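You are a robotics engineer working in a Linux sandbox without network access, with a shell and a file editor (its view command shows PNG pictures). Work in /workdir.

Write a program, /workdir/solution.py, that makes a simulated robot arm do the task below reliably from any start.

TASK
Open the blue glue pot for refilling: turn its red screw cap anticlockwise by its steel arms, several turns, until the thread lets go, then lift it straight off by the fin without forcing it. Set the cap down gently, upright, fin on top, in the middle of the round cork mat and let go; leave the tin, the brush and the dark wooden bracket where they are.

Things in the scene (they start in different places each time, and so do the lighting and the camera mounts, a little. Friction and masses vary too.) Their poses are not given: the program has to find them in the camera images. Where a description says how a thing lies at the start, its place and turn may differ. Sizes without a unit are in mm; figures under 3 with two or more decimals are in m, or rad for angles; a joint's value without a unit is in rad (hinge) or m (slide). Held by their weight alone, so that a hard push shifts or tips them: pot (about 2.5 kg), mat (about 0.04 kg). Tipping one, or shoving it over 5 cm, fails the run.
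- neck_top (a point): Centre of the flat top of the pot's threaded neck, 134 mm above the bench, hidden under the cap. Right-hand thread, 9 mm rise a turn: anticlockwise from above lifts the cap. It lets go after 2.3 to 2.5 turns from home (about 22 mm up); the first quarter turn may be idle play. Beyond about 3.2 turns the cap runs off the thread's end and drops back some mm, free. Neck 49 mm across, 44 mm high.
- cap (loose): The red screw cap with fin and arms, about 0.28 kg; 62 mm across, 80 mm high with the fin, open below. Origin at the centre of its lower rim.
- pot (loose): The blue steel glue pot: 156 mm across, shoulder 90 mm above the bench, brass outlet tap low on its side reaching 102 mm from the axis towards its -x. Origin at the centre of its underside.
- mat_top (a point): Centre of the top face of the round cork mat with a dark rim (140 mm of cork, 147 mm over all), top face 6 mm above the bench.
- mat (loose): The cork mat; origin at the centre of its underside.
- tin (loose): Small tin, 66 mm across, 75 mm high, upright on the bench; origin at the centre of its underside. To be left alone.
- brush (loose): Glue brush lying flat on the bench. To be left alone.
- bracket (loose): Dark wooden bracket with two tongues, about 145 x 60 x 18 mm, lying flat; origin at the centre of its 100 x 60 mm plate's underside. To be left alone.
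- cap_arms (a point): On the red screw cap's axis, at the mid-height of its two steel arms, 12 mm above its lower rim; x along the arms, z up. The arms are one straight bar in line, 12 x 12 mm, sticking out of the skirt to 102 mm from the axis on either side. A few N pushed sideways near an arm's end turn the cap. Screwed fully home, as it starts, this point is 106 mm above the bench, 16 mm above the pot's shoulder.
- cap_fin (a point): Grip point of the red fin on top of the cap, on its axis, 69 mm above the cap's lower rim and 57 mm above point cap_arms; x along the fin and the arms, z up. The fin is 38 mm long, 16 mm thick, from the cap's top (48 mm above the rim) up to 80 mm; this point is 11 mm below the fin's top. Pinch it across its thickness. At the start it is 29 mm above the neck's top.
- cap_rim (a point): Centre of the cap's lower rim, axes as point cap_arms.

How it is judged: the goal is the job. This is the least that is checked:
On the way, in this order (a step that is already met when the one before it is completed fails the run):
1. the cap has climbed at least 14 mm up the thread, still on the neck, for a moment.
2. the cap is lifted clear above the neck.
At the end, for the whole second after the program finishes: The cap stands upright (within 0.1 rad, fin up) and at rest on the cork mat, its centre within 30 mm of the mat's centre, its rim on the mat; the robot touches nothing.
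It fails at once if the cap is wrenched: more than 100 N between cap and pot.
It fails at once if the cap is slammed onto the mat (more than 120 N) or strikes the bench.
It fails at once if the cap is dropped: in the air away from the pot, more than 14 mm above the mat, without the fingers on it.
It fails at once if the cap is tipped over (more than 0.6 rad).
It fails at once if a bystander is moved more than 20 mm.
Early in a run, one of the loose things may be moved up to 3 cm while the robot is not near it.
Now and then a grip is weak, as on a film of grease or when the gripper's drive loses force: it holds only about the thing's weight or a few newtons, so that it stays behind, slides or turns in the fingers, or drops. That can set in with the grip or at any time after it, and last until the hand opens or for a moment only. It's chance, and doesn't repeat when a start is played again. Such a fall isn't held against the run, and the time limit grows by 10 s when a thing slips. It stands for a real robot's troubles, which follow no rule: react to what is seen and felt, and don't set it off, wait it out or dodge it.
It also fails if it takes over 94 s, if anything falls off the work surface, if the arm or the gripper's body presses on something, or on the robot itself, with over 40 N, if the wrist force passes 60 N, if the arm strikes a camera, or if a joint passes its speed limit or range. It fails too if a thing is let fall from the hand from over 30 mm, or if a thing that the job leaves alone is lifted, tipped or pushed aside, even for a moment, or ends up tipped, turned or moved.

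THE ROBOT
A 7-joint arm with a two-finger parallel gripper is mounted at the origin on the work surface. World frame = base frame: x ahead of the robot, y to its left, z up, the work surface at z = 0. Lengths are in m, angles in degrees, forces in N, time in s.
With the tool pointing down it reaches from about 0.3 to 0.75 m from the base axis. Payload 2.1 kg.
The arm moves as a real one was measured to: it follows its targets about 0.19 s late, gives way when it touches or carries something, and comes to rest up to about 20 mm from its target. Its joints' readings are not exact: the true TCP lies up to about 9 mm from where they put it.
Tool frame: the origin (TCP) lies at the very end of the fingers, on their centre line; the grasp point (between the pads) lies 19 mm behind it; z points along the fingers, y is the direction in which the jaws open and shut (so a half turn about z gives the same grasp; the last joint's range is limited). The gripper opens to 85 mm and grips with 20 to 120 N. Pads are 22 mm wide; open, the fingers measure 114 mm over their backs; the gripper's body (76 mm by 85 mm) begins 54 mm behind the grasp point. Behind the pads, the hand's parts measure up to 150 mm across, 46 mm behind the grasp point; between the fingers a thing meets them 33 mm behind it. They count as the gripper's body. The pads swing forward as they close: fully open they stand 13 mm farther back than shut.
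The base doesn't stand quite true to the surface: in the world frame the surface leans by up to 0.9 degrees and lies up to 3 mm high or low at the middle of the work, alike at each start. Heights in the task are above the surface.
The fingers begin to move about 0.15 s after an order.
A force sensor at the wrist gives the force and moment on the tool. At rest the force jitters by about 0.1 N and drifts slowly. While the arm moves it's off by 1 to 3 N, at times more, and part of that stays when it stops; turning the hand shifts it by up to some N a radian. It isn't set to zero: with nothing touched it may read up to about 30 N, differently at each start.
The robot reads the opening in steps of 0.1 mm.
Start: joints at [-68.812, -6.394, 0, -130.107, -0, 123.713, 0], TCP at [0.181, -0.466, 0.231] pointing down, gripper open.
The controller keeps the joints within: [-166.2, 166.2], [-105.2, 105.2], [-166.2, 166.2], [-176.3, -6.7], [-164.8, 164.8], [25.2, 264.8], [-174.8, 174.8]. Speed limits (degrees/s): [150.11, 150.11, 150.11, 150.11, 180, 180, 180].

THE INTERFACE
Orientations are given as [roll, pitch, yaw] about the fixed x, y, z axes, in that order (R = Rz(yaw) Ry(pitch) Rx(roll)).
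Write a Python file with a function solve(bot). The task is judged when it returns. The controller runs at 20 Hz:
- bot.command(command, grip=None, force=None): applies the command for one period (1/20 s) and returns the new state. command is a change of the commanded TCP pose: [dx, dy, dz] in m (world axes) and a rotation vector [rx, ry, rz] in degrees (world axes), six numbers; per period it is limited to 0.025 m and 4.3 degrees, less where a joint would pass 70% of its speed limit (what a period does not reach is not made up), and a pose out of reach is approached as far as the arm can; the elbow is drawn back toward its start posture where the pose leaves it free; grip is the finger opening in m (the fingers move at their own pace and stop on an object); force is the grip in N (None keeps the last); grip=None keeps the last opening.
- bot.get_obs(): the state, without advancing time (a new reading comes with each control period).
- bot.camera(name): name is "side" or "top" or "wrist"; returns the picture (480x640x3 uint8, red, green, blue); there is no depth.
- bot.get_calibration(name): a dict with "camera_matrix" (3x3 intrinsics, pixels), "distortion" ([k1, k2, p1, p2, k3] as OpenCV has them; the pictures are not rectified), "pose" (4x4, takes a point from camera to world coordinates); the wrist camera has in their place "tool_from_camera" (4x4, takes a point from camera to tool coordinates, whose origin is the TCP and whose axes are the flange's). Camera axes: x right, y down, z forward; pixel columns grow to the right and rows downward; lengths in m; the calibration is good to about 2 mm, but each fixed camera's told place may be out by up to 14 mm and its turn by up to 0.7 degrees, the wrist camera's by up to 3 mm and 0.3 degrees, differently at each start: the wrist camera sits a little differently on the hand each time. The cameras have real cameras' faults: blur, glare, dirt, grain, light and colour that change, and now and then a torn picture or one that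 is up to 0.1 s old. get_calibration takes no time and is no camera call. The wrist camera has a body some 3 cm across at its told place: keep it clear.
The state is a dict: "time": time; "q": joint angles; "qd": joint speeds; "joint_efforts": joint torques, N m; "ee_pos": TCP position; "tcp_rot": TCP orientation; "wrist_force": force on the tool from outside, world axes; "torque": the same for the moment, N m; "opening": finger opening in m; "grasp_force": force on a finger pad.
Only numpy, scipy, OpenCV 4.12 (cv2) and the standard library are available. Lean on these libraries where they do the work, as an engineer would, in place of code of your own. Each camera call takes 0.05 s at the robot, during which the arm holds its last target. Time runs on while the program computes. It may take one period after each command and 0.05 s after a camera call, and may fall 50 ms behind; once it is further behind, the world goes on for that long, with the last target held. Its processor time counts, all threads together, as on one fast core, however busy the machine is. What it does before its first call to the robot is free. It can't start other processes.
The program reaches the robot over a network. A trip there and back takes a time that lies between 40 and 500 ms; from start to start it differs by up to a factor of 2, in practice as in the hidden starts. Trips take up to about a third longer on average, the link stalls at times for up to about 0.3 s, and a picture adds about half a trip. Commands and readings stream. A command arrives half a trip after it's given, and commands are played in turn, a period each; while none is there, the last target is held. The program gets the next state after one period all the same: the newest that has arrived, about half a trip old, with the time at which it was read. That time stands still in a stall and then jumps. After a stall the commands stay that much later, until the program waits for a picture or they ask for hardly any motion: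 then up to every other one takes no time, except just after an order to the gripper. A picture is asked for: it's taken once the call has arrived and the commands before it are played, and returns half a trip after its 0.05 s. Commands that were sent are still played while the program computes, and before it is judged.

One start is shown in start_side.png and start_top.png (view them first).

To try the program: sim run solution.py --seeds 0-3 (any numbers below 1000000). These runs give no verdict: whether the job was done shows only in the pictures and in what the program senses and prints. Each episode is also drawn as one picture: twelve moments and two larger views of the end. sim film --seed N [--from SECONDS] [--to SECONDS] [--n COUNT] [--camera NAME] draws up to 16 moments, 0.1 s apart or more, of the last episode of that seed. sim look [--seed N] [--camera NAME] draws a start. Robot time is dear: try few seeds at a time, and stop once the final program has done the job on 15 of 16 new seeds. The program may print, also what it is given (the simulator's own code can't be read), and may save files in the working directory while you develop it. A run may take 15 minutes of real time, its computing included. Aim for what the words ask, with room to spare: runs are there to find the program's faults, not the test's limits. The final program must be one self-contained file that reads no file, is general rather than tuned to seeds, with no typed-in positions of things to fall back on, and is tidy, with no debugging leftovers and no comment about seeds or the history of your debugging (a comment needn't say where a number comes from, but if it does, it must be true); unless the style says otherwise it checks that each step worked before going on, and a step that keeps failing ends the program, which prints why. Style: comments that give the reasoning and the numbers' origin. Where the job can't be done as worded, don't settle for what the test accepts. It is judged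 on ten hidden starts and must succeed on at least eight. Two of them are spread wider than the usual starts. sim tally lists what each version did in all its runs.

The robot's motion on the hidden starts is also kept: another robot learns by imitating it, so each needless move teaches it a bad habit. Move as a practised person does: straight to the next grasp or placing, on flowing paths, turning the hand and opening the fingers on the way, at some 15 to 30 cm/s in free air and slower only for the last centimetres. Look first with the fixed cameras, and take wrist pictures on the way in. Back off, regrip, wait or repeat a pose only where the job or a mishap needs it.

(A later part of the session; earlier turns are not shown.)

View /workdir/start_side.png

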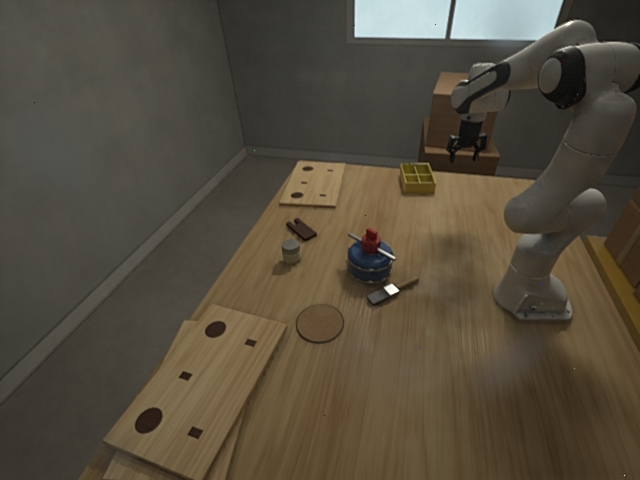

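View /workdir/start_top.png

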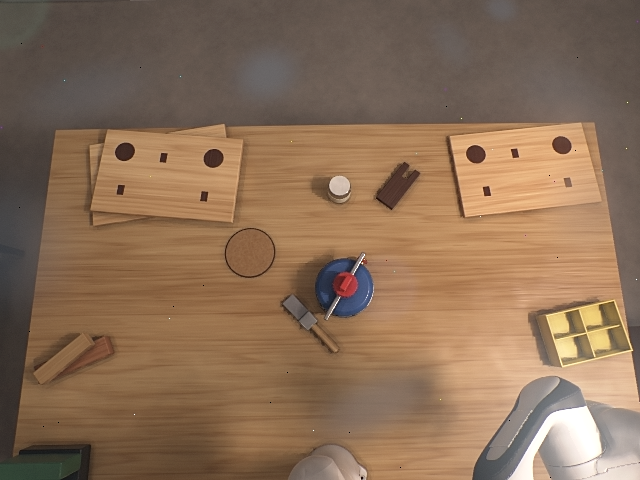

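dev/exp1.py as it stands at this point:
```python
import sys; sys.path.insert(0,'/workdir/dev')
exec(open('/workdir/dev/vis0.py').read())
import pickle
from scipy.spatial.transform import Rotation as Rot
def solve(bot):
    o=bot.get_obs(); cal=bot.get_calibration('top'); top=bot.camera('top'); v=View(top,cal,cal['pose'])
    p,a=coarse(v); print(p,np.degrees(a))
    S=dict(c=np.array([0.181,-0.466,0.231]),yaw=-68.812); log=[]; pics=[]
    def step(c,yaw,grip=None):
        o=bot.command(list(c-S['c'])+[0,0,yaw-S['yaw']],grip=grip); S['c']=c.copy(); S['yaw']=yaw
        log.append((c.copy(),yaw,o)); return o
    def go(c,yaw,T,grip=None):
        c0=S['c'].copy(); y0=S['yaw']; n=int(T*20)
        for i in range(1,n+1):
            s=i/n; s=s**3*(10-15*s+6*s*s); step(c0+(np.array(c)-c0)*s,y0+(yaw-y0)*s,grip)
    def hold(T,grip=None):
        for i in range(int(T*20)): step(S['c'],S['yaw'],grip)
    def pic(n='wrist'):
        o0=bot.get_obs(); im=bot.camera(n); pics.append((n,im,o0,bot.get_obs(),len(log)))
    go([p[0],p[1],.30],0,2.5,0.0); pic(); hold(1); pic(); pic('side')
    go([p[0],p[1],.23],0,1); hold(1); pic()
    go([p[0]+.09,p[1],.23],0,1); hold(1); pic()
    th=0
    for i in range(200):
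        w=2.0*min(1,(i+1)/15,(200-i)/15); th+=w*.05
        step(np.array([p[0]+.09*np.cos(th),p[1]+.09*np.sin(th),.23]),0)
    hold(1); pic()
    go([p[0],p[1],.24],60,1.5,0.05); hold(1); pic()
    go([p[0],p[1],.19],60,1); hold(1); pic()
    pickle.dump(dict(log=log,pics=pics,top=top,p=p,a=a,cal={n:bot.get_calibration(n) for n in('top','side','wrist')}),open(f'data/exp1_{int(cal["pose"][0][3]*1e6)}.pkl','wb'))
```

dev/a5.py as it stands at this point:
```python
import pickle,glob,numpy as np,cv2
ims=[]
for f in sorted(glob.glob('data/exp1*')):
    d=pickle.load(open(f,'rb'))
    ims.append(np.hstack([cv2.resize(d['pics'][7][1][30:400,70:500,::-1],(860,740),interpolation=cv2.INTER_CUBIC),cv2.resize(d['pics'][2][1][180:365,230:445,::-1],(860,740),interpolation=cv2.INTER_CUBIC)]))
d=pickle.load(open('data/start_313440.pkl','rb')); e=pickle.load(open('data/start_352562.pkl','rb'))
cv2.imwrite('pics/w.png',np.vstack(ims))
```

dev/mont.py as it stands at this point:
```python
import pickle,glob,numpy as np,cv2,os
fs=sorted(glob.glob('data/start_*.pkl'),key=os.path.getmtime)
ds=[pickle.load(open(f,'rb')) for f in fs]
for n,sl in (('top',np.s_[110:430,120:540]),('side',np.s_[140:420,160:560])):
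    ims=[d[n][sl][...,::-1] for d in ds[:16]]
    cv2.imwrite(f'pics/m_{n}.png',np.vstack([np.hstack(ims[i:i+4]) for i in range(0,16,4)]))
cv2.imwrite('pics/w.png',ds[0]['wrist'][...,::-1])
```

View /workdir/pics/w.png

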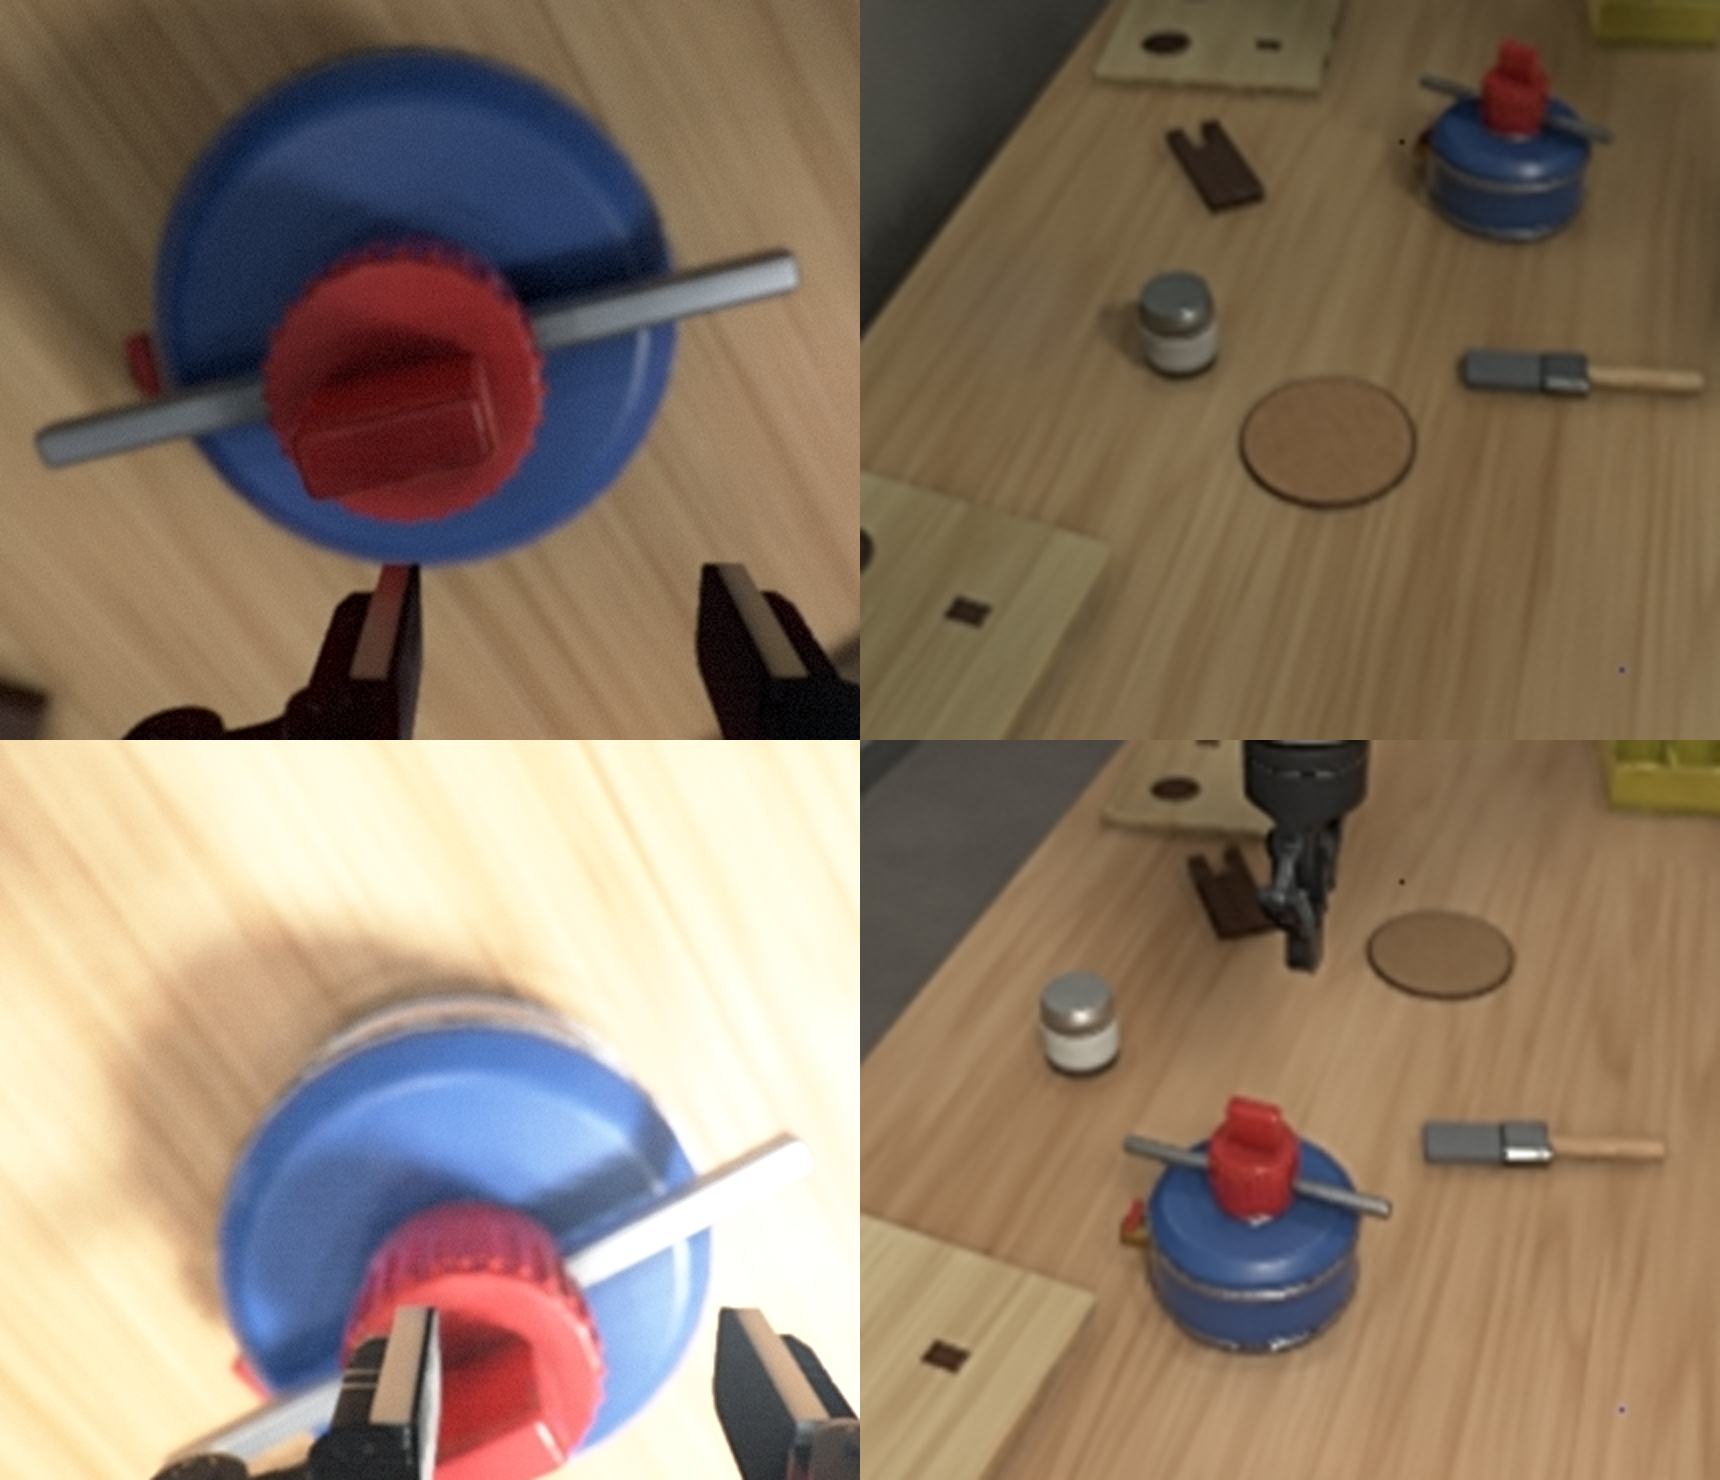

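```bash
cd /workdir; cat > dev/vis1.py <<'E'
exec(open('/workdir/dev/vis0.py').read())
from scipy.optimize import least_squares
from scipy.spatial.transform import Rotation as Rot
from scipy.ndimage import gaussian_filter1d
def wview(im,o,cal):
    T=np.eye(4); T[:3,:3]=Rot.from_euler('xyz',o['tcp_rot'],degrees=True).as_matrix(); T[:3,3]=o['ee_pos']
    return View(im,cal,T@np.array(cal['tool_from_camera']))
A=np.linspace(0,2*np.pi,72,endpoint=False)
def ring(r,z): return np.c_[r*np.cos(A),r*np.sin(A),np.full(len(A),z)]
def edges(v,feat,P,reach,maxrow=300):
    uv=v.project(P); h=cv2.convexHull(uv.astype(np.float32))[:,0].astype(float)
    t=np.roll(h,-1,0)-np.roll(h,1,0); n=np.c_[t[:,1],-t[:,0]]; n/=np.linalg.norm(n,axis=1,keepdims=True)
    n*=np.sign(((h-h.mean(0))*n).sum(1))[:,None]
    s=np.arange(-reach,reach+.1,.5); g=(h[:,None]+s[None,:,None]*n[:,None]).astype(np.float32)
    pr=cv2.remap(feat,g[...,0],g[...,1],cv2.INTER_LINEAR,borderMode=cv2.BORDER_REPLICATE)
    d=-gaussian_filter1d(pr,2,axis=1,order=1); k=d.argmax(1); e=h+s[k][:,None]*n; st=d.max(1)
    ok=(k>0)&(k<len(s)-1)&(e[:,1]<maxrow)&(e[:,1]>3)&(e[:,0]>3)&(e[:,0]<636)&(st>.3*np.percentile(st,75))
    return e[ok],n[ok]
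def resid(v,P,e,n): return (e*n).sum(1)-(v.project(P)@n.T).max(0)
def fit(v,feat,M,x):
    for reach in (25,10,5):
        e,n=edges(v,feat,M+x,reach)
        s=least_squares(lambda y:resid(v,M+y,e,n),x,loss='soft_l1' if reach>20 else 'cauchy',f_scale=1,x_scale=.001,ftol=1e-3); x=s.x
    return x,e,n,s.fun
E
cat > dev/a6.py <<'E'
exec(open('dev/vis1.py').read())
import pickle,glob,time
np.set_printoptions(precision=1,suppress=True,linewidth=150)
out=[]
for f in sorted(glob.glob('data/exp1*')):
    d=pickle.load(open(f,'rb')); Ed=[]; print(d['p']*1e3)
    for n_,im,o0,o1,i in d['pics']:
        if n_!='wrist': continue
        v=wview(im,o1,d['cal']['wrist']); t0=time.time()
        F=cv2.GaussianBlur(im,(0,0),1).astype(np.float32); fb=F[...,2]-F[...,0]; fr=F[...,0]-F[...,1]
        p0=np.r_[d['p'],0]
        if '3184' in f: p0=np.array([.42,-.26,0])
        x,e,n,r=fit(v,fb,ring(.078,.072),p0)
        y,e2,n2,r2=fit(v,fr,np.vstack([ring(.031,.094),ring(.031,.141)]),x)
        print(x*1e3,len(e),np.median(abs(r)).round(2),y*1e3,len(e2),np.median(abs(r2)).round(2),round(time.time()-t0,3))
        Ed.append((v,e,n,e2,n2)); o=im[...,::-1].copy()
        for p in np.vstack([e,e2]): cv2.circle(o,tuple(np.round(p).astype(int)),1,(0,255,0),-1)
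        out.append(o[:400,80:520])
    def R(x):
        return np.concatenate([np.r_[resid(v,ring(x[2],x[3])+[x[0],x[1],0],e,n),resid(v,np.vstack([ring(x[4],x[5]-.047),ring(x[4],x[5])])+[x[6],x[7],0],e2,n2)] for v,e,n,e2,n2 in Ed[1:]])
    s=least_squares(R,[x[0],x[1],.078,.072,.031,.141,x[0],x[1]],loss='cauchy',x_scale=.001); print('multi',s.x*1e3,np.median(abs(s.fun)))
cv2.imwrite('pics/w.png',np.vstack([np.hstack(out[i:i+4]) for i in (0,3,7,10)]))
E
python3 dev/a6.py
```

View /workdir/pics/w.png

```text
[ 445.  -238.8]
[ 466.4 -281.1   -9.8] 55 0.2 [ 460.6 -278.3    0.1] 74 0.55 0.043
[ 459.4 -279.9   -0.9] 67 0.14 [ 459.1 -279.1    0.3] 74 0.5 0.037
[ 477.8 -285.3  -25.6] 13 0.34 [ 459.4 -277.3    1.1] 49 0.5 0.046
[ 466.5 -285.4  -21.3] 37 0.26 [ 458.4 -278.3    2.5] 72 0.47 0.048
[ 458.4 -278.7  -14.2] 55 0.21 [ 458.  -278.3    1.9] 72 0.51 0.041
[ 460.5 -274.1   -7.8] 47 0.14 [ 459.8 -275.1   -0.6] 74 0.68 0.044
[ 427.6 -262.2  -18.2] 49 2.25 [ 428.8 -233.4 -119.9] 56 1.13 0.036
multi [ 457.7 -277.1   72.4   86.3   30.3  148.4  458.  -277.6] 1.4467538154765975
[572.9 198.9]
[595.4 188.3   1.7] 52 0.34 [593.6 189.3   2. ] 57 0.52 0.034
[593.4 185.1   2.2] 55 0.45 [591.4 186.5   2.2] 63 0.52 0.032
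[592.3 187.2   2.1] 39 0.47 [590.  188.1   4.8] 31 0.45 0.036
[591.6 185.    2.5] 68 0.06 [588.5 186.7   5.4] 74 0.54 0.031
[591.  185.9   1.6] 69 0.46 [588.1 186.8   4.7] 74 0.66 0.035
[591.4 188.9   2.3] 43 0.61 [590.9 190.7  -6.5] 37 0.51 0.046
[590.2 189.9   4.3] 35 0.48 [589.3 191.   -0.5] 31 0.38 0.057
multi [590.3 184.7  75.9  81.7  30.  152.1 587.6 185.8] 0.8794429204854737
```

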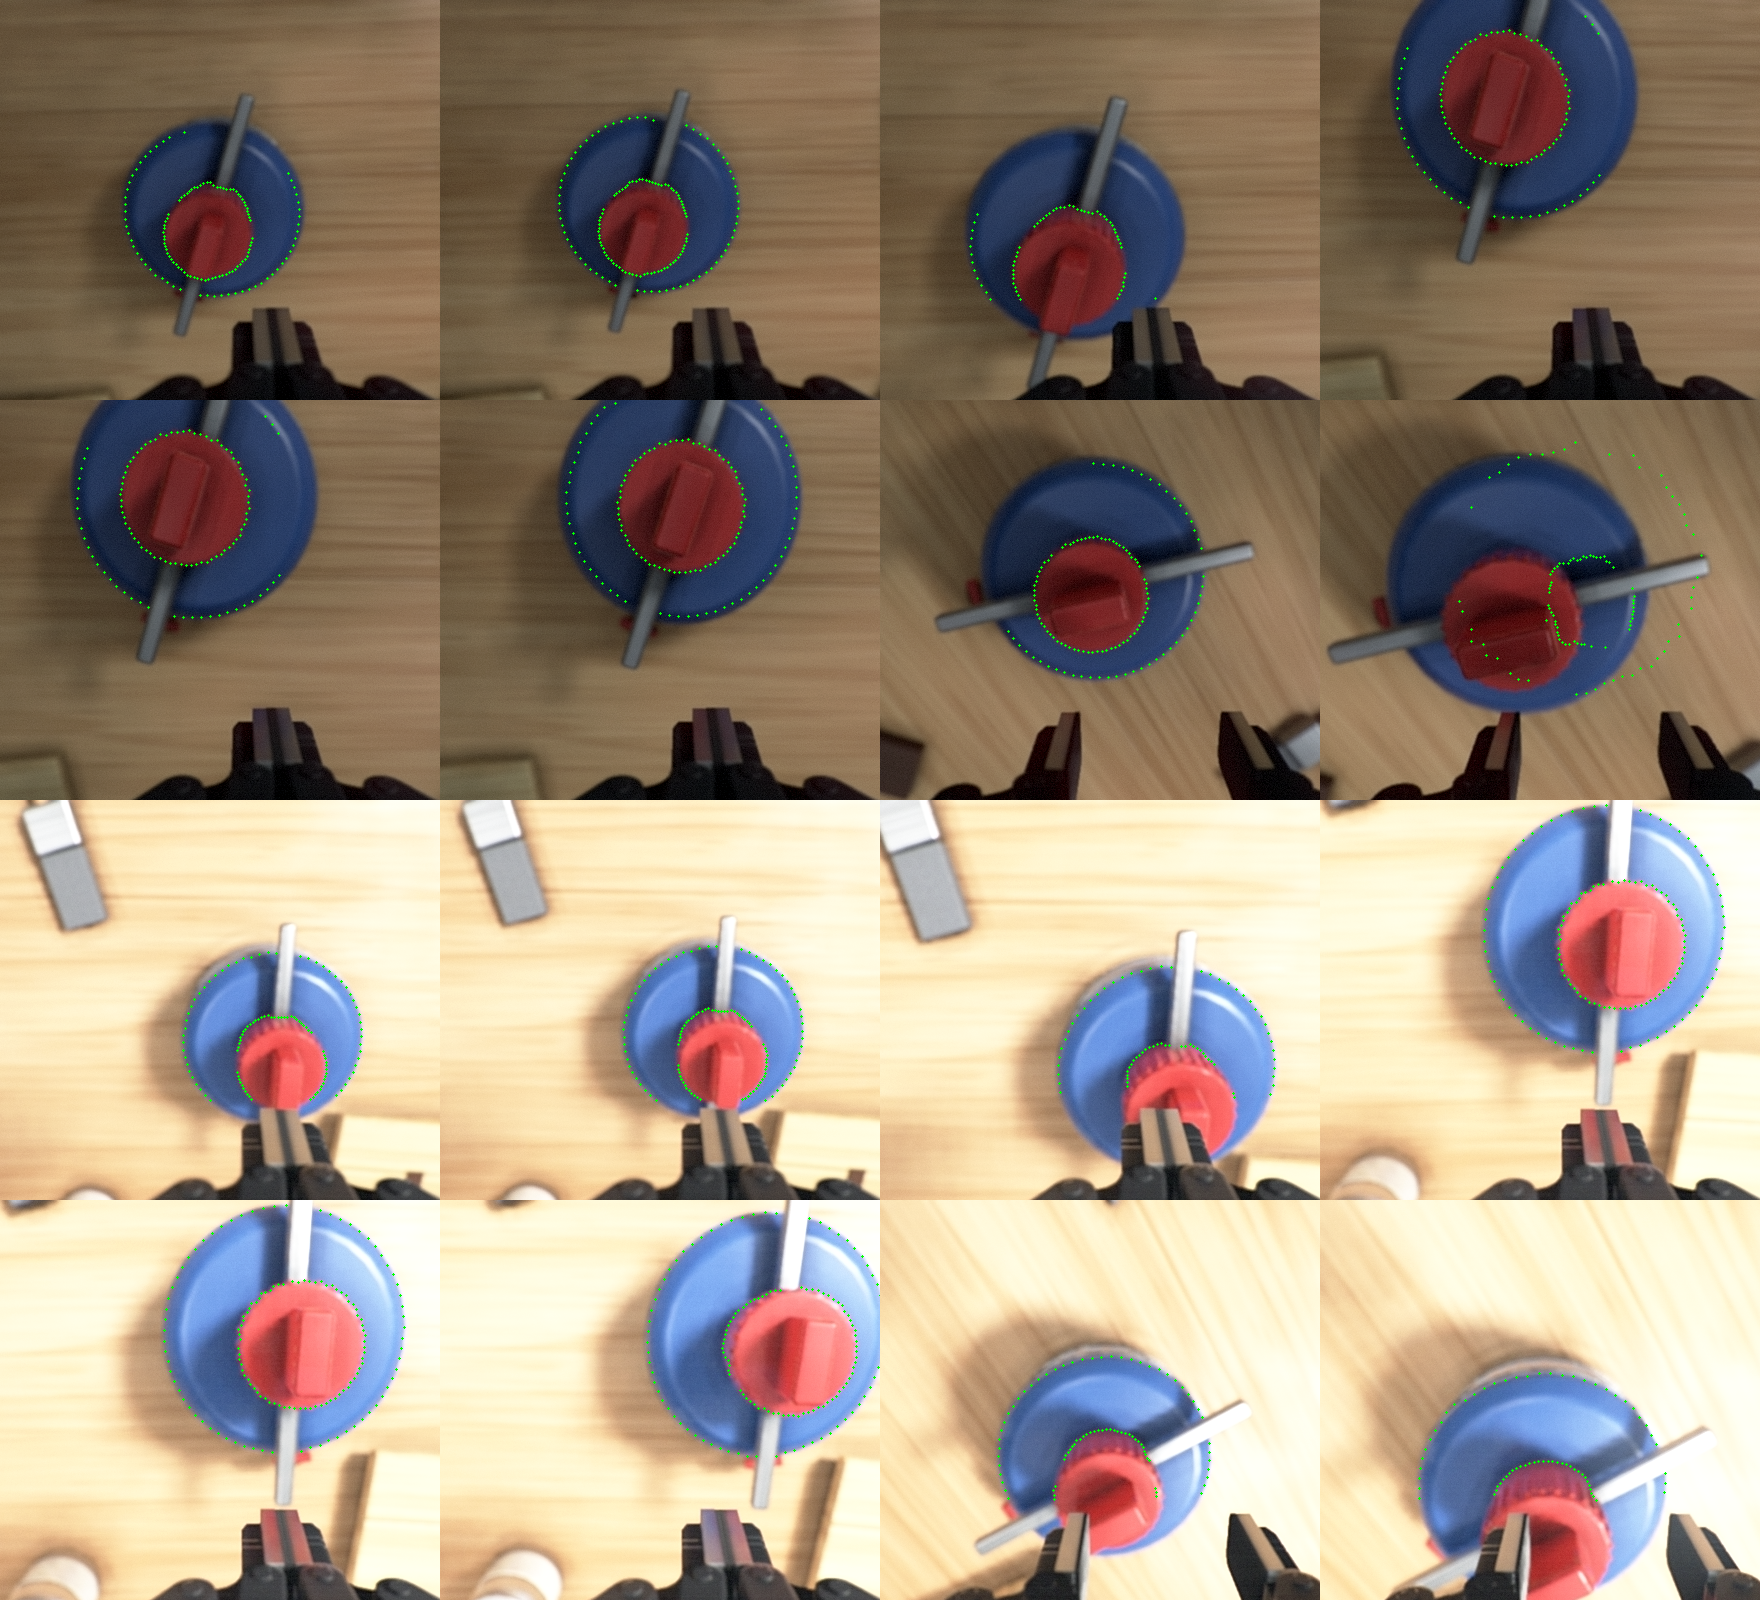

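```bash
cd /workdir; cat > solution.py <<'E'
"""Unscrew the glue pot's cap and stand it on the cork mat.

The shut fingers push one steel arm round like a crank, so the whole thread is
undone in one stroke, with no regrip.  Then the fin is pinched, the cap is
lifted under a force guard, carried over and set down by touch.

The fixed cameras (up to 3 cm out at the bench) only lead the hand to a thing.
Every contact is aimed from a wrist picture, which shares the arm's own errors
and so cancels them.  Lengths are in m, angles in rad, forces in N.
"""
from collections import deque, namedtuple

import cv2
import numpy as np
from scipy.interpolate import BSpline
from scipy.ndimage import gaussian_filter1d
from scipy.optimize import least_squares
from scipy.spatial.transform import Rotation

cv2.setNumThreads(1)        # all threads count against the control period

# ---- Sizes from the task sheet ----------------------------------------------
POT_RADIUS = 0.078
NECK_TOP = 0.134
HOME_RIM = 0.094            # cap's rim when screwed home: arms at 106 mm, less 12
CAP_RADIUS = 0.031
CAP_TOP = 0.048             # this and the next two: heights above the cap's rim
FIN_TOP = 0.080
ARMS_HEIGHT = 0.012
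ARM_REACH = 0.102
PITCH = 0.009
MAT_TOP = 0.006
MAT_RIM_RADIUS = 0.0718     # middle of the dark rim, between 140 and 147 mm across
TURN = 2 * np.pi
DT = 0.05

# ---- Choices ----------------------------------------------------------------
TURNS = 2.8                 # well between letting go (2.5 at most) and running off (3.2)
CRANK_RADIUS = 0.089        # 13 mm inside the arm's end; keeps the knuckles off the fin
CRANK_HEIGHT = 0.003        # fingertips above the cap's rim, 3 mm below the arm's underside
TOUCH_ANGLE = 0.17          # the finger trails the arm by (6 + about 9 mm) / CRANK_RADIUS
ENTRY_ANGLE = 0.45          # it comes down 25 mm farther back than that
GRIP_HEIGHT = CAP_TOP + 0.006   # fingertips above the rim: 26 mm of fin between the pads
GRIP_FORCE = 70.0
OPEN = 0.055                # 19 mm of room on each side of the 16 mm fin
FREE_SPEED = 0.30
CRANK_SPEED = 0.17
TOUCH_SPEED = 0.035
ACCELERATION = 0.7
YAW_LEVER = 0.24            # a rad of yaw is paced as this much path: 72 deg/s at most

Cap = namedtuple("Cap", "rim angle")    # centre of the lower rim; direction of the arms


class Failure(Exception):
    """A step that cannot be completed; the text says why."""


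def heading(angle):
    return np.array([np.cos(angle), np.sin(angle), 0.0])


def up(height):
    return np.array([0.0, 0.0, height])


def azimuth(point):
    return np.arctan2(point[1], point[0])


def nearest_half_turn(angle, near):
    """The bar and the jaws are both the same after half a turn."""
    return near + (angle - near + np.pi / 2) % np.pi - np.pi / 2


# =============================================================================
# Vision
# =============================================================================

def circle(radius, z):
    a = np.linspace(0, TURN, 72, endpoint=False)
    return np.c_[radius * np.cos(a), radius * np.sin(a), np.full(len(a), z)]


# From above, the pot's blue ends below its rounded shoulder, about 72 mm up.
POT_OUTLINE = circle(POT_RADIUS, 0.072)
CAP_OUTLINE = np.vstack([circle(CAP_RADIUS, 0.0), circle(CAP_RADIUS, CAP_TOP)])


class View:
    """One picture with the camera's pose in the world."""

    def __init__(self, image, calibration, pose, last_row=479):
        self.K = np.array(calibration["camera_matrix"], float)
        self.distortion = np.array(calibration["distortion"], float)
        self.pose = np.array(pose, float)
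        self.last_row = last_row
        self.rgb = cv2.GaussianBlur(image, (0, 0), 0.8).astype(np.float32)
        r, g, b = cv2.split(self.rgb)
        # Colour as a share of brightness holds from dim to overexposed light.
        self.total = r + g + b + 15
        self.blue = (b - r) / self.total
        self.red = (r - 2 * g + b) / self.total

    def project(self, points):
        """Pixels of world points (any array shape), by OpenCV's lens model."""
        c = (points - self.pose[:3, 3]) @ self.pose[:3, :3]
        x, y = c[..., 0] / c[..., 2], c[..., 1] / c[..., 2]
        k1, k2, p1, p2, k3 = self.distortion
        rr = x * x + y * y
        gain = 1 + rr * (k1 + rr * (k2 + rr * k3))
        u = x * gain + 2 * p1 * x * y + p2 * (rr + 2 * x * x)
        v = y * gain + 2 * p2 * x * y + p1 * (rr + 2 * y * y)
        return np.stack([u, v], -1) * np.diag(self.K)[:2] + self.K[:2, 2]

    def on_plane(self, pixel, z):
        """The point at height z that is seen at a pixel."""
        n = cv2.undistortPoints(np.reshape(pixel, (1, 1, 2)).astype(float), self.K, self.distortion)
        ray = self.pose[:3, :3] @ np.append(n.ravel(), 1)
        return self.pose[:3, 3] + ray * (z - self.pose[2, 3]) / ray[2]

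    def sees(self, uv):
        return (uv[..., 0] > 2) & (uv[..., 0] < 637) & (uv[..., 1] > 2) & (uv[..., 1] < self.last_row)

    def sample(self, channel, points):
        """A channel's values at a 2-D array of world points, and which are in sight."""
        uv = self.project(points).astype(np.float32)
        values = cv2.remap(channel, uv, None, cv2.INTER_LINEAR, borderMode=cv2.BORDER_REPLICATE)
        return values, self.sees(uv)


def find_blob(view, mask, radius, z, near=None, within=np.inf):
    """Centre, at height z, of the patch in reach whose size best suits a disc of this radius."""
    mask = cv2.morphologyEx(mask.astype(np.uint8), cv2.MORPH_OPEN, np.ones((3, 3)))
    # Bridge the gap that the 12 mm bar cuts through a patch.
    gap = int(0.02 * view.K[0, 0] / (view.pose[2, 3] - z)) | 1
    mask = cv2.morphologyEx(mask, cv2.MORPH_CLOSE, np.ones((gap, gap)))
    best, best_misfit = None, np.log(4)
    for contour in cv2.findContours(mask, cv2.RETR_EXTERNAL, cv2.CHAIN_APPROX_SIMPLE)[0]:
        m = cv2.moments(cv2.convexHull(contour))
        if m["m00"] < 60:
            continue
        point = view.on_plane([m["m10"] / m["m00"], m["m01"] / m["m00"]], z)
        if not (0.25 < np.hypot(*point[:2]) < 0.85 and point[0] > 0.15):
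            continue
        if near is not None and np.hypot(*(point - near)[:2]) > within:
            continue
        pixels = radius * view.K[0, 0] / np.linalg.norm(point - view.pose[:3, 3])
        misfit = abs(np.log(m["m00"] / (np.pi * pixels ** 2)))
        if misfit < best_misfit:
            best, best_misfit = point, misfit
    return best


def find_pot(view, near=None, within=np.inf):
    """Rough centre of the pot's underside."""
    point = find_blob(view, view.blue > 0.06, POT_RADIUS, 0.065, near, within)
    return None if point is None else point - up(0.065)


def outline_edges(view, channel, outline, reach):
    """Where the channel falls off fastest across a shape's silhouette: pixels and normals."""
    hull = cv2.convexHull(view.project(outline).astype(np.float32))[:, 0].astype(float)
    tangent = np.roll(hull, -1, 0) - np.roll(hull, 1, 0)
    normal = tangent[:, ::-1] * [1, -1] / np.linalg.norm(tangent, axis=1, keepdims=True)
    offsets = np.arange(-reach, reach + 0.1, 0.5)
    grid = (hull[:, None] + offsets[:, None] * normal[:, None]).astype(np.float32)
    profile = cv2.remap(channel, grid, None, cv2.INTER_LINEAR, borderMode=cv2.BORDER_REPLICATE)
    fall = -gaussian_filter1d(profile, 2, axis=1, order=1)
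    peak, strength = fall.argmax(1), fall.max(1)
    edge = hull + offsets[peak, None] * normal
    good = (view.sees(edge) & (peak > 0) & (peak < len(offsets) - 1)
            & (strength > max(0.004, 0.3 * np.percentile(strength, 75))))
    return edge[good], normal[good]


def fit_outlines(view, parts, guess):
    """Place a body made of (channel, outline) parts on its edges in the picture.

    Its known size gives the distance, hence the height.  Returns None unless
    a good share of the silhouette lies within 2 pixels of an edge.
    """
    def misses(position):
        return np.concatenate([(edge * normal).sum(1) - (view.project(outline + position) @ normal.T).max(0)
                               for (_, outline), (edge, normal) in zip(parts, edges)])

    position = guess
    for reach, loss in ((24, "soft_l1"), (12, "cauchy"), (6, "cauchy")):
        edges = [outline_edges(view, channel, outline + position, reach) for channel, outline in parts]
        if min(len(edge) for edge, _ in edges) < 12:
            return None
        fit = least_squares(misses, position, loss=loss, x_scale=0.001, ftol=1e-2)
        position = fit.x
    return position if np.sum(np.abs(fit.fun) < 2) >= 28 * len(parts) else None


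def pot_part(view):
    # Clipped, so that shading within the blue makes no edges.
    return np.clip(view.blue, -0.12, 0.12), POT_OUTLINE


def cap_part(view, rim=0.0):
    return np.clip(view.red, 0.0, 0.3), CAP_OUTLINE + up(rim)


def find_bar(view, rim):
    """Direction of the arms: the line through the cap that is unlike the ground on both sides."""
    angles = np.radians(np.arange(180.0))
    along = np.arange(0.040, 0.099, 0.003)
    along = np.r_[-along, along]
    direction = np.c_[np.cos(angles), np.sin(angles), np.zeros(180)][:, None]
    line = rim + up(ARMS_HEIGHT + 0.003) + along[:, None] * direction
    aside = 0.011 * np.cross([0, 0, 1], direction)
    # Steel is neutral, while the pot is blue and the bench and the mat are orange.
    tint = np.abs(view.blue)
    middle, seen = view.sample(tint, line)
    left, right = (view.sample(tint, line + side * aside)[0] for side in (1, -1))
    contrast = np.clip(np.minimum(left, right) - middle, -0.1, 0.1) * seen
    score = gaussian_filter1d(contrast.sum(1) / np.maximum(seen.sum(1), 12), 1.5, mode="wrap")
    return angles[score.argmax()] if score.max() > 0.012 else None


def plane_grid(centre, half_size, step):
    x, y = (np.arange(-h, h, step) for h in half_size)
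    return centre + np.stack(np.meshgrid(x, y, [0.0], indexing="ij"), -1)[:, :, 0]


def find_mat(view, centre, half_size, step):
    """Centre of the mat's top: a thin dark ring of known size in a flattened view of the bench."""
    grid = plane_grid(centre, np.add(half_size, MAT_RIM_RADIUS + 0.01), step)
    shade, seen = view.sample(np.log(view.total), grid)
    seen &= view.sample(view.red, grid)[0] < 0.15
    width = int(0.012 / step) | 1
    groove = cv2.morphologyEx(cv2.GaussianBlur(shade, (0, 0), 0.6), cv2.MORPH_BLACKHAT, np.ones((width, width)))
    # The limit makes a whole faint ring count for more than a piece of something black.
    groove = np.minimum(groove, 0.25) / 0.25 * seen
    n = int((MAT_RIM_RADIUS + 0.01) / step)
    distance = step * np.hypot(*np.mgrid[-n:n + 1, -n:n + 1])
    ring, cork = (np.exp(-((distance - r) / 0.0025) ** 2) for r in (MAT_RIM_RADIUS, MAT_RIM_RADIUS - 0.01))
    kernel = (ring / ring.sum() - cork / cork.sum()).astype(np.float32)
    score = cv2.matchTemplate(groove.astype(np.float32), kernel, cv2.TM_CCORR)
    _, best, _, (column, row) = cv2.minMaxLoc(score)
    return grid[row + n, column + n] if best > 0.15 else None


def clutter_round(view, mat):
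    """For each degree of the arms' direction, how much lies under their ends beside the mat."""
    angles = np.radians(np.arange(360.0))
    direction = np.c_[np.cos(angles), np.sin(angles), np.zeros(360)]
    radii = np.arange(0.084, ARM_REACH + 0.03, 0.003)
    colour = np.log(view.sample(view.rgb, mat + radii[:, None, None] * direction)[0] + 10)
    unlike_bench = np.linalg.norm(colour - np.median(colour, axis=(0, 1)), axis=2)
    occupied = np.clip((unlike_bench - 0.2) / 0.3, 0, 1)
    occupied = np.average(occupied, axis=0, weights=np.linspace(2, 0.5, len(radii)))
    return gaussian_filter1d(occupied[:180] + occupied[180:], 12, mode="wrap")


# =============================================================================
# Motion.  A pose is [x, y, z, yaw]; the hand always points down.
# =============================================================================

def pose(point, yaw):
    return np.append(point, yaw)


def curve(*poses):
    """A smooth path from the first pose to the last that rounds off those between."""
    degree = min(2, len(poses) - 1)
    knots = np.r_[[0] * degree, np.linspace(0, 1, len(poses) - degree + 1), [1] * degree]
    return BSpline(knots, np.array(poses), degree)(np.linspace(0, 1, 150))


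def pace(path, speed):
    """One pose a period along a path, from rest to rest, within speed and acceleration limits."""
    steps = np.diff(path, axis=0) * [1, 1, 1, YAW_LEVER]
    length = np.linalg.norm(steps, axis=1) + 1e-9
    bend = np.linalg.norm(np.diff(steps / length[:, None], axis=0), axis=1)
    radius = (length[1:] + length[:-1]) / 2 / (bend + 1e-9)
    v = np.minimum(speed, np.r_[0, np.maximum(np.sqrt(ACCELERATION * radius), TOUCH_SPEED), 0])
    # v^2 may change by at most 2 a ds, going forward and going back.
    ramp = 2 * ACCELERATION * np.r_[0, np.cumsum(length)]
    vv = ramp + np.minimum.accumulate(v ** 2 - ramp)
    v = np.sqrt(np.maximum(np.minimum.accumulate((vv + ramp)[::-1])[::-1] - ramp, 0))
    t = np.r_[0, np.cumsum(2 * length / (v[1:] + v[:-1] + 1e-9))]
    ticks = np.linspace(0, t[-1], int(t[-1] / DT) + 2)[1:]
    return np.stack([np.interp(ticks, t, column) for column in path.T], 1)


class Arm:
    """Streams poses to the soft, lagging arm and trims out its sag and friction."""

    def __init__(self, bot):
        self.bot = bot
        self.state = bot.get_obs()
        self.target = pose(self.position, np.radians(self.state["tcp_rot"][2]))
        self.sent = self.target.copy()
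        self.trim = np.zeros(3)
        self.trail = deque([self.target[:3]] * 10, maxlen=10)
        self.forces = deque([np.array(self.state["wrist_force"])], maxlen=8)

    @property
    def position(self):
        return np.array(self.state["ee_pos"])

    def force(self, readings=2):
        return np.mean(list(self.forces)[-readings:], axis=0)

    def step(self, target, grip=None, trim=True):
        # Measured on circles in free air: reaching out or in lags 0.06 s more than
        # swinging sideways, and lifts the tip by 0.027 s times the outward speed.
        outward = heading(azimuth(target))
        reach_speed = outward @ (target - self.target)[:3] / DT
        lead = reach_speed * (0.06 * outward - up(0.027))
        change = target + pose(self.trim + lead, 0) - self.sent
        change /= max(1, np.linalg.norm(change[:3]) / 0.024, abs(change[3]) / np.radians(4.2))
        last_time = self.state["time"]
        self.state = self.bot.command([*change[:3], 0, 0, np.degrees(change[3])], grip=grip, force=GRIP_FORCE)
        self.sent += change
        self.target = np.array(target)
        self.trail.append(self.target[:3])
        if self.state["time"] > last_time:      # a stalled link repeats its last reading
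            self.forces.append(np.array(self.state["wrist_force"]))
            if trim:
                self.trim = np.clip(self.trim + 0.1 * self.off_path(), -0.03, 0.03)

    def off_path(self):
        """From the tip to the path of 0.15 to 0.45 s ago, so that lag isn't taken for error."""
        trail = np.array(self.trail)[:-3]
        start, leg = trail[:-1], np.diff(trail, axis=0)
        share = ((self.position - start) * leg).sum(1) / ((leg * leg).sum(1) + 1e-12)
        gaps = start + np.clip(share, 0, 1)[:, None] * leg - self.position
        return gaps[np.linalg.norm(gaps, axis=1).argmin()]

    def follow(self, path, speed=FREE_SPEED, grip=None, stop=None, trim=True):
        """Run a path; False if stop() cut it short.  grip is an opening or a function giving one."""
        for target in pace(path, speed):
            self.step(target, grip() if callable(grip) else grip, trim)
            if stop and stop():
                return False
        return True

    def hold(self, seconds, until=None, **options):
        for _ in range(round(seconds / DT)):
            self.step(self.target, **options)
            if until and until():
                return True
        return False

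    def relax(self):
        """After a contact, drop the part of the target that the arm never reached."""
        self.step(pose(self.position, self.target[3]), trim=False)
        self.trail.extend([self.target[:3]] * 10)

    def look(self, name):
        calibration = self.bot.get_calibration(name)
        image = self.bot.camera(name)
        self.state = self.bot.get_obs()
        self.trail.extend([self.target[:3]] * 3)    # the arm catches up during the call
        if name != "wrist":
            return View(image, calibration, calibration["pose"])
        tool = np.eye(4)
        tool[:3, :3] = Rotation.from_euler("xyz", self.state["tcp_rot"], degrees=True).as_matrix()
        tool[:3, 3] = self.position
        # The fingers fill the picture below row 300.
        return View(image, calibration, tool @ calibration["tool_from_camera"], last_row=300)


# =============================================================================
# The job
# =============================================================================

class Job:
    def __init__(self, bot):
        self.arm = Arm(bot)
        self.pot = self.mat = self.clutter = None

    def report(self, text):
        print(f"{self.arm.state['time']:5.1f} s  {text}")

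    def survey(self):
        """Rough places of pot and mat from the fixed cameras; returns the cap."""
        angle = None
        for name in ("top", "side") * 3:
            view = self.arm.look(name)
            if angle is None:
                self.pot = find_pot(view)
                angle = None if self.pot is None else find_bar(view, self.pot + up(HOME_RIM))
            if self.mat is None:
                self.mat = find_mat(view, np.array([0.5, 0, MAT_TOP]), (0.28, 0.5), 0.003)
                self.clutter = None if self.mat is None else clutter_round(view, self.mat)
            if angle is not None and self.mat is not None:
                return Cap(self.pot + up(HOME_RIM), angle)
        raise Failure("the fixed cameras show no " + ("mat" if self.mat is None else "pot with a cap"))

    def approach_pot(self, cap):
        """Fly to where the way down to an arm begins, and measure the closed pot from there."""
        arm = self.arm
        yaw = nearest_half_turn(cap.angle - ENTRY_ANGLE, azimuth(self.pot))
        for _ in range(3):
            # Here the whole pot is in the picture, clear of the fingers.
            there = pose(self.pot + 0.045 * heading(yaw) + up(0.25), yaw)
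            arm.follow(curve(arm.target, there), grip=0.0)
            arm.hold(0.15)
            view = arm.look("wrist")
            rough = find_pot(view, self.pot, 0.12)
            if rough is None:
                continue
            fine = fit_outlines(view, [pot_part(view), cap_part(view, HOME_RIM)], rough)
            self.pot = rough if fine is None else fine
            angle = find_bar(view, self.pot + up(HOME_RIM))
            if fine is not None and angle is not None:
                return Cap(self.pot + up(HOME_RIM), angle)
        raise Failure("the wrist camera cannot make out the pot")

    def crank(self, cap, turns):
        """Down behind an arm, round and round, and up over the fin, in one movement."""
        arm = self.arm
        start = nearest_half_turn(cap.angle, arm.target[3] + ENTRY_ANGLE)
        sweep = np.arange(-ENTRY_ANGLE, turns * TURN - TOUCH_ANGLE, 0.02)
        # The tip climbs with the thread, a little late for its idle play.
        climb = PITCH * np.maximum(sweep / TURN - 0.1, 0)
        points = cap.rim + np.c_[CRANK_RADIUS * np.cos(start + sweep),
                                 CRANK_RADIUS * np.sin(start + sweep), CRANK_HEIGHT + climb]
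        # Meanwhile the hand drifts round to the yaw that the fin will have.
        first_yaw = arm.target[3]
        last_yaw = nearest_half_turn(start + turns * TURN, azimuth(self.pot))
        helix = np.c_[points, np.linspace(first_yaw, last_yaw, len(sweep))]

        behind = helix[0] - pose(0.012 * heading(start - ENTRY_ANGLE + np.pi / 2), 0)
        way_in = curve(arm.target, behind + pose(up(0.10), 0), behind, helix[0])[:-1]
        rim = cap.rim + up(climb[-1])
        clear = helix[-1] - pose(0.004 * heading(start + sweep[-1] + np.pi / 2), 0)
        way_out = self.way_over_fin(clear, rim, last_yaw)
        # Slow until the finger has met the arm, and again at the end so that the cap doesn't spin on.
        push = np.interp(sweep, [-TOUCH_ANGLE, 0.4, sweep[-1] - 0.6, sweep[-1]],
                         [0.06, CRANK_SPEED, CRANK_SPEED, 0.05])
        speed = np.r_[np.interp(way_in[:, 2] - helix[0, 2], [0.01, 0.06], [0.06, FREE_SPEED]),
                      push, np.full(len(way_out), FREE_SPEED)]
        free = arm.force(6)
        done = arm.follow(np.vstack([way_in, helix, way_out]), speed,
                          grip=lambda: OPEN if self.leaving(rim, last_yaw) else 0.0,
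                          stop=lambda: np.linalg.norm(arm.force() - free) > 18)
        if not done:
            raise Failure("blocked")
        return Cap(rim, last_yaw)

    def leaving(self, rim, yaw):
        return abs(self.arm.target[3] - yaw) < 1e-6 and self.arm.target[2] > rim[2] + 0.04

    @staticmethod
    def way_over_fin(start, rim, yaw):
        over = pose(rim + up(FIN_TOP + 0.04), yaw)
        return curve(start, pose([*start[:2], over[2]], yaw), over)

    def measure_cap(self, cap):
        """The cap's pose from a wrist picture, given a rough one."""
        for _ in range(3):
            self.arm.hold(0.15)
            view = self.arm.look("wrist")
            middle = up(CAP_TOP * 0.75)
            rough = find_blob(view, view.red > 0.18, CAP_RADIUS, (cap.rim + middle)[2], cap.rim, 0.08)
            rim = None if rough is None else fit_outlines(view, [cap_part(view)], rough - middle)
            angle = None if rim is None else find_bar(view, rim)
            if angle is not None:
                return Cap(rim, nearest_half_turn(angle, self.arm.target[3]))
        raise Failure("the wrist camera cannot make out the cap")

    def pinch(self, cap):
        arm = self.arm
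        there = pose(cap.rim + up(GRIP_HEIGHT), cap.angle)
        path = curve(arm.target, there + pose(up(0.04), 0), there)
        arm.follow(path, np.interp(path[:, 2] - there[2], [0.008, 0.04], [0.05, 0.2]), grip=OPEN)
        arm.hold(0.6, until=lambda: np.linalg.norm(arm.position - there[:3]) < 0.002)
        arm.hold(1.5, until=lambda: arm.state["grasp_force"] > 30, grip=0.0, trim=False)
        arm.hold(0.1, trim=False)

    def lift(self):
        arm = self.arm
        free = arm.force(4)
        top = pose([*arm.target[:2], self.pot[2] + NECK_TOP + 0.03 + GRIP_HEIGHT], arm.target[3])
        path = curve(arm.target, top)
        speed = np.interp(path[:, 2] - path[0, 2], [0.015, 0.035], [TOUCH_SPEED, 0.15])
        ok = arm.follow(path, speed, stop=lambda: free[2] - arm.force()[2] > 12, trim=False)
        arm.look("wrist")
        return ok

    def carry(self):
        arm = self.arm
        natural = arm.target[3] + azimuth(self.mat) - azimuth(self.pot)
        yaws = natural + np.radians(np.arange(-90, 90))
        cost = self.clutter[np.round(np.degrees(yaws)).astype(int) % 180] + 0.02 * np.abs(yaws - arm.target[3])
        yaw = yaws[cost.argmin()]
        self.mat[2] = self.pot[2] + MAT_TOP
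        arm.follow(curve(arm.target, pose([*self.mat[:2], arm.target[2]], yaw), pose(self.mat + up(0.11 + GRIP_HEIGHT), yaw)))
        arm.hold(0.15)
        view = arm.look("wrist")
        mat = find_mat(view, self.mat, (0.06, 0.06), 0.002)
        self.report(f"mat {self.mat} -> {mat}")
        if mat is not None:
            self.mat = mat

    def set_down(self):
        arm = self.arm
        there = pose(self.mat + up(GRIP_HEIGHT), arm.target[3])
        path = curve(arm.target, there + pose(up(0.06), 0), there + pose(up(0.02), 0), there - pose(up(0.025), 0))
        speed = np.interp(path[:, 2] - there[2], [0.012, 0.06], [TOUCH_SPEED, 0.25])
        free = arm.force(4)
        ok = arm.follow(path, speed, stop=lambda: arm.force()[2] - free[2] > 4.5)
        self.report(f"touch {not ok} {arm.position - there[:3]}")
        arm.relax()
        arm.hold(1.0, until=lambda: arm.state["opening"] > 0.03, grip=OPEN, trim=False)
        arm.follow(curve(arm.target, arm.target + pose(up(0.08), 0)))
        arm.hold(0.15)
        arm.look("wrist")

    def run(self):
        cap = self.survey()
        self.report(f"{cap} {self.mat}")
        cap = self.approach_pot(cap)
        self.report(f"{cap}")
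        cap = self.crank(cap, TURNS)
        self.report(f"{cap}")
        cap = self.measure_cap(cap)
        self.report(f"{cap}")
        self.pinch(cap)
        if not self.lift():
            raise Failure("stuck")
        self.carry()
        self.set_down()


def solve(bot):
    try:
        Job(bot).run()
    except Failure as failure:
        print("Gave up:", failure)
E
cat > dev/wrap.py <<'E'
import pickle, numpy as np, os, traceback
NS={'__name__':'sol'}; exec(open('/workdir/solution.py').read(),NS)
np.set_printoptions(precision=4,suppress=True)
def instrument(bot):
    log=[];views=[]; Arm=NS['Arm']; s0=Arm.step; l0=Arm.look
    def step(self,*a,**k):
        s0(self,*a,**k); log.append(dict(self.state,target=self.target.copy(),sent=self.sent.copy(),trim=self.trim.copy(),off=self.off_path()))
    class B:
        def __getattr__(s,n): return getattr(bot,n)
        def camera(s,n): s.im=bot.camera(n); return s.im
    def look(self,n):
        v=l0(self,n); views.append(dict(name=n,im=self.bot.im,cal=bot.get_calibration(n),pose=v.pose,last_row=v.last_row,i=len(log),state=self.state)); return v
    Arm.step=step; Arm.look=look
    return B(),log,views
def finish(bot,log,views,pre='run'):
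    tag=int(bot.get_calibration('top')['pose'][0][3]*1e6); print('tag',tag)
    pickle.dump(dict(log=log,views=views),open(f'/workdir/data/{pre}_{tag}.pkl','wb'))
def solve(bot):
    b,log,views=instrument(bot)
    try: NS['solve'](b)
    except Exception: traceback.print_exc(); print(traceback.format_exc())
    finally: finish(bot,log,views)
E
cat > dev/t1.py <<'E'
import sys; sys.path.insert(0,'.')
from solution import *
import pickle,glob,os,time
np.set_printoptions(precision=3,suppress=True,linewidth=150)
out=[]
for f in sorted(glob.glob('data/start_*.pkl'),key=os.path.getmtime):
    d=pickle.load(open(f,'rb')); s=f[-10:-4]
    for n in('top','side'):
        t0=time.time(); v=View(d[n],d[n+'_cal'],d[n+'_cal']['pose']); p=find_pot(v); a=None if p is None else find_bar(v,p+up(HOME_RIM)); m=find_mat(v,np.array([.5,0,.006]),(.28,.5),.003)
        s+=f' | {p} {a and round(np.degrees(a))} {m} {time.time()-t0:.3f}'
    print(s)
for f in sorted(glob.glob('data/exp1*')):
    d=pickle.load(open(f,'rb'))
    for n_,im,o0,o,i in d['pics']:
        if n_!='wrist': continue
        T=np.eye(4); T[:3,:3]=Rotation.from_euler('xyz',o['tcp_rot'],degrees=True).as_matrix(); T[:3,3]=o['ee_pos']
        t0=time.time();v=View(im,d['cal']['wrist'],T@d['cal']['wrist']['tool_from_camera'],300); r=find_pot(v)
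        j=fit_outlines(v,[pot_part(v),cap_part(v,HOME_RIM)],r); a=find_bar(v,(r if j is None else j)+up(HOME_RIM)); t1=time.time()-t0
        k=lambda x:None if x is None else (x*1e3).round(1)
        print(k(r),k(j),k(fit_outlines(v,[pot_part(v)],r)),k(fit_outlines(v,[cap_part(v,HOME_RIM)],r)),a and round(np.degrees(a)),round(t1,3))
E
python3 dev/t1.py
```

```text
318454 | [ 0.449 -0.247 -0.   ] 162 [0.525 0.132 0.006] 0.097 | [ 0.453 -0.232  0.   ] None [0.531 0.114 0.006] 0.035
346063 | [ 0.59   0.201 -0.   ] 178 [ 0.534 -0.234  0.006] 0.027 | [0.57  0.231 0.   ] None [ 0.522 -0.216  0.006] 0.022
348799 | [ 0.384  0.198 -0.   ] 30 [ 0.399 -0.156  0.006] 0.022 | [0.387 0.227 0.   ] None [ 0.399 -0.153  0.006] 0.022
336690 | [ 0.571  0.07  -0.   ] 27 [ 0.636 -0.126  0.006] 0.027 | [0.568 0.11  0.   ] None [0.582 0.018 0.006] 0.023
332705 | [ 0.584 -0.1   -0.   ] 98 [0.537 0.123 0.006] 0.023 | [ 0.582 -0.067  0.   ] None [0.54  0.129 0.006] 0.021
321152 | [ 0.489 -0.252 -0.   ] 28 [0.591 0.279 0.006] 0.022 | [ 0.498 -0.24   0.   ] None [0.597 0.285 0.006] 0.021
356215 | [ 0.617  0.075 -0.   ] 141 [ 0.588 -0.219  0.006] 0.022 | [ 0.618  0.087 -0.   ] None [ 0.591 -0.213  0.006] 0.024
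354343 | [ 0.492  0.232 -0.   ] 99 [ 0.585 -0.264  0.006] 0.023 | [ 0.484  0.221 -0.   ] 99 [ 0.579 -0.279  0.006] 0.023
313440 | [ 0.569  0.205 -0.   ] 78 [ 0.453 -0.27   0.006] 0.022 | [ 0.575  0.213 -0.   ] 78 [ 0.459 -0.258  0.006] 0.022
337912 | [ 0.587  0.269 -0.   ] 92 [ 0.531 -0.117  0.006] 0.022 | [ 0.564  0.306 -0.   ] None [ 0.519 -0.084  0.006] 0.022
359846 | [ 0.552 -0.247 -0.   ] 51 [0.483 0.096 0.006] 0.022 | [ 0.545 -0.192 -0.   ] None [0.483 0.117 0.006] 0.022
325007 | [ 0.558 -0.059 -0.   ] 11 [0.477 0.12  0.006] 0.022 | [ 0.591 -0.055  0.   ] None [0.507 0.117 0.006] 0.021
338068 | [ 0.444  0.286 -0.   ] 65 [ 0.582 -0.264  0.006] 0.025 | [ 0.443  0.287 -0.   ] None [ 0.594 -0.27   0.006] 0.024
356585 | [ 0.531 -0.024 -0.   ] 100 [0.507 0.222 0.006] 0.022 | [ 0.509 -0.01  -0.   ] 99 [0.486 0.21  0.006] 0.022
352562 | [ 0.437  0.28  -0.   ] 122 [ 0.654 -0.102  0.006] 0.022 | [0.45  0.269 0.   ] 123 [ 0.666 -0.114  0.006] 0.022
334252 | [ 0.567  0.144 -0.   ] 22 [ 0.477 -0.162  0.006] 0.023 | [ 0.552  0.16  -0.   ] None [ 0.471 -0.153  0.006] 0.024
[ 457.1 -279.2    0. ] [ 459.9 -278.7    2.3] [ 460.  -278.9    1.6] [ 457.6 -277.5    8.2] 162 0.061
[ 455.7 -280.4    0. ] [ 458.5 -279.6    2.6] [ 458.7 -279.9    1.7] [ 455.8 -278.2    9.5] 162 0.025
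[ 456.1 -279.2    0. ] [ 459.1 -278.2    1.6] [ 459.3 -278.3    1.8] [ 457.2 -276.9    6.1] 162 0.032
[ 459.1 -280.7    0. ] [ 458.3 -278.     6.1] [ 459.5 -279.9    2.2] [ 458.2 -277.6    6.4] 162 0.025
[ 456.6 -279.7    0. ] [ 458.2 -278.8    4. ] [ 459.  -279.8    1.6] [ 457.7 -278.3    5.8] 162 0.024
[ 458.6 -281.2    0. ] [ 460.2 -276.8    1.3] [ 460.6 -276.8    1. ] [ 458.  -277.1    6.3] 163 0.022
[ 459.  -280.6    0. ] [ 460.7 -275.5    1.7] [ 460.9 -275.6    1.8] [ 458.7 -275.3    3. ] 163 0.025
[592.  188.8   0. ] [594.4 188.3   1.8] [594.8 188.2   1.8] [590.9 188.3   8.1] 177 0.036
[590.  185.6   0. ] [592.5 185.1   2.3] [592.8 184.9   2.6] [589.8 186.1   5.4] 177 0.024
[588.5 188.3   0. ] [591.8 187.1   1.7] [592.  187.1   2.3] None 177 0.03
[583.4 186.2   0. ] [591.3 185.3   1.9] [591.6 185.1   1.9] [587.8 185.8   8.9] 178 0.026
[583.6 187.5   0. ] [590.7 186.    1.2] [591.1 186.    1.3] [587.3 185.7   7.4] 178 0.026
[589.6 185.8   0. ] [590.7 188.6  -0.2] [591.2 188.5   1.3] [590.8 189.2  -3.3] 177 0.022
[587.8 185.2   0. ] [590.  190.    0.9] [590.3 189.8   1.8] None 177 0.026
```

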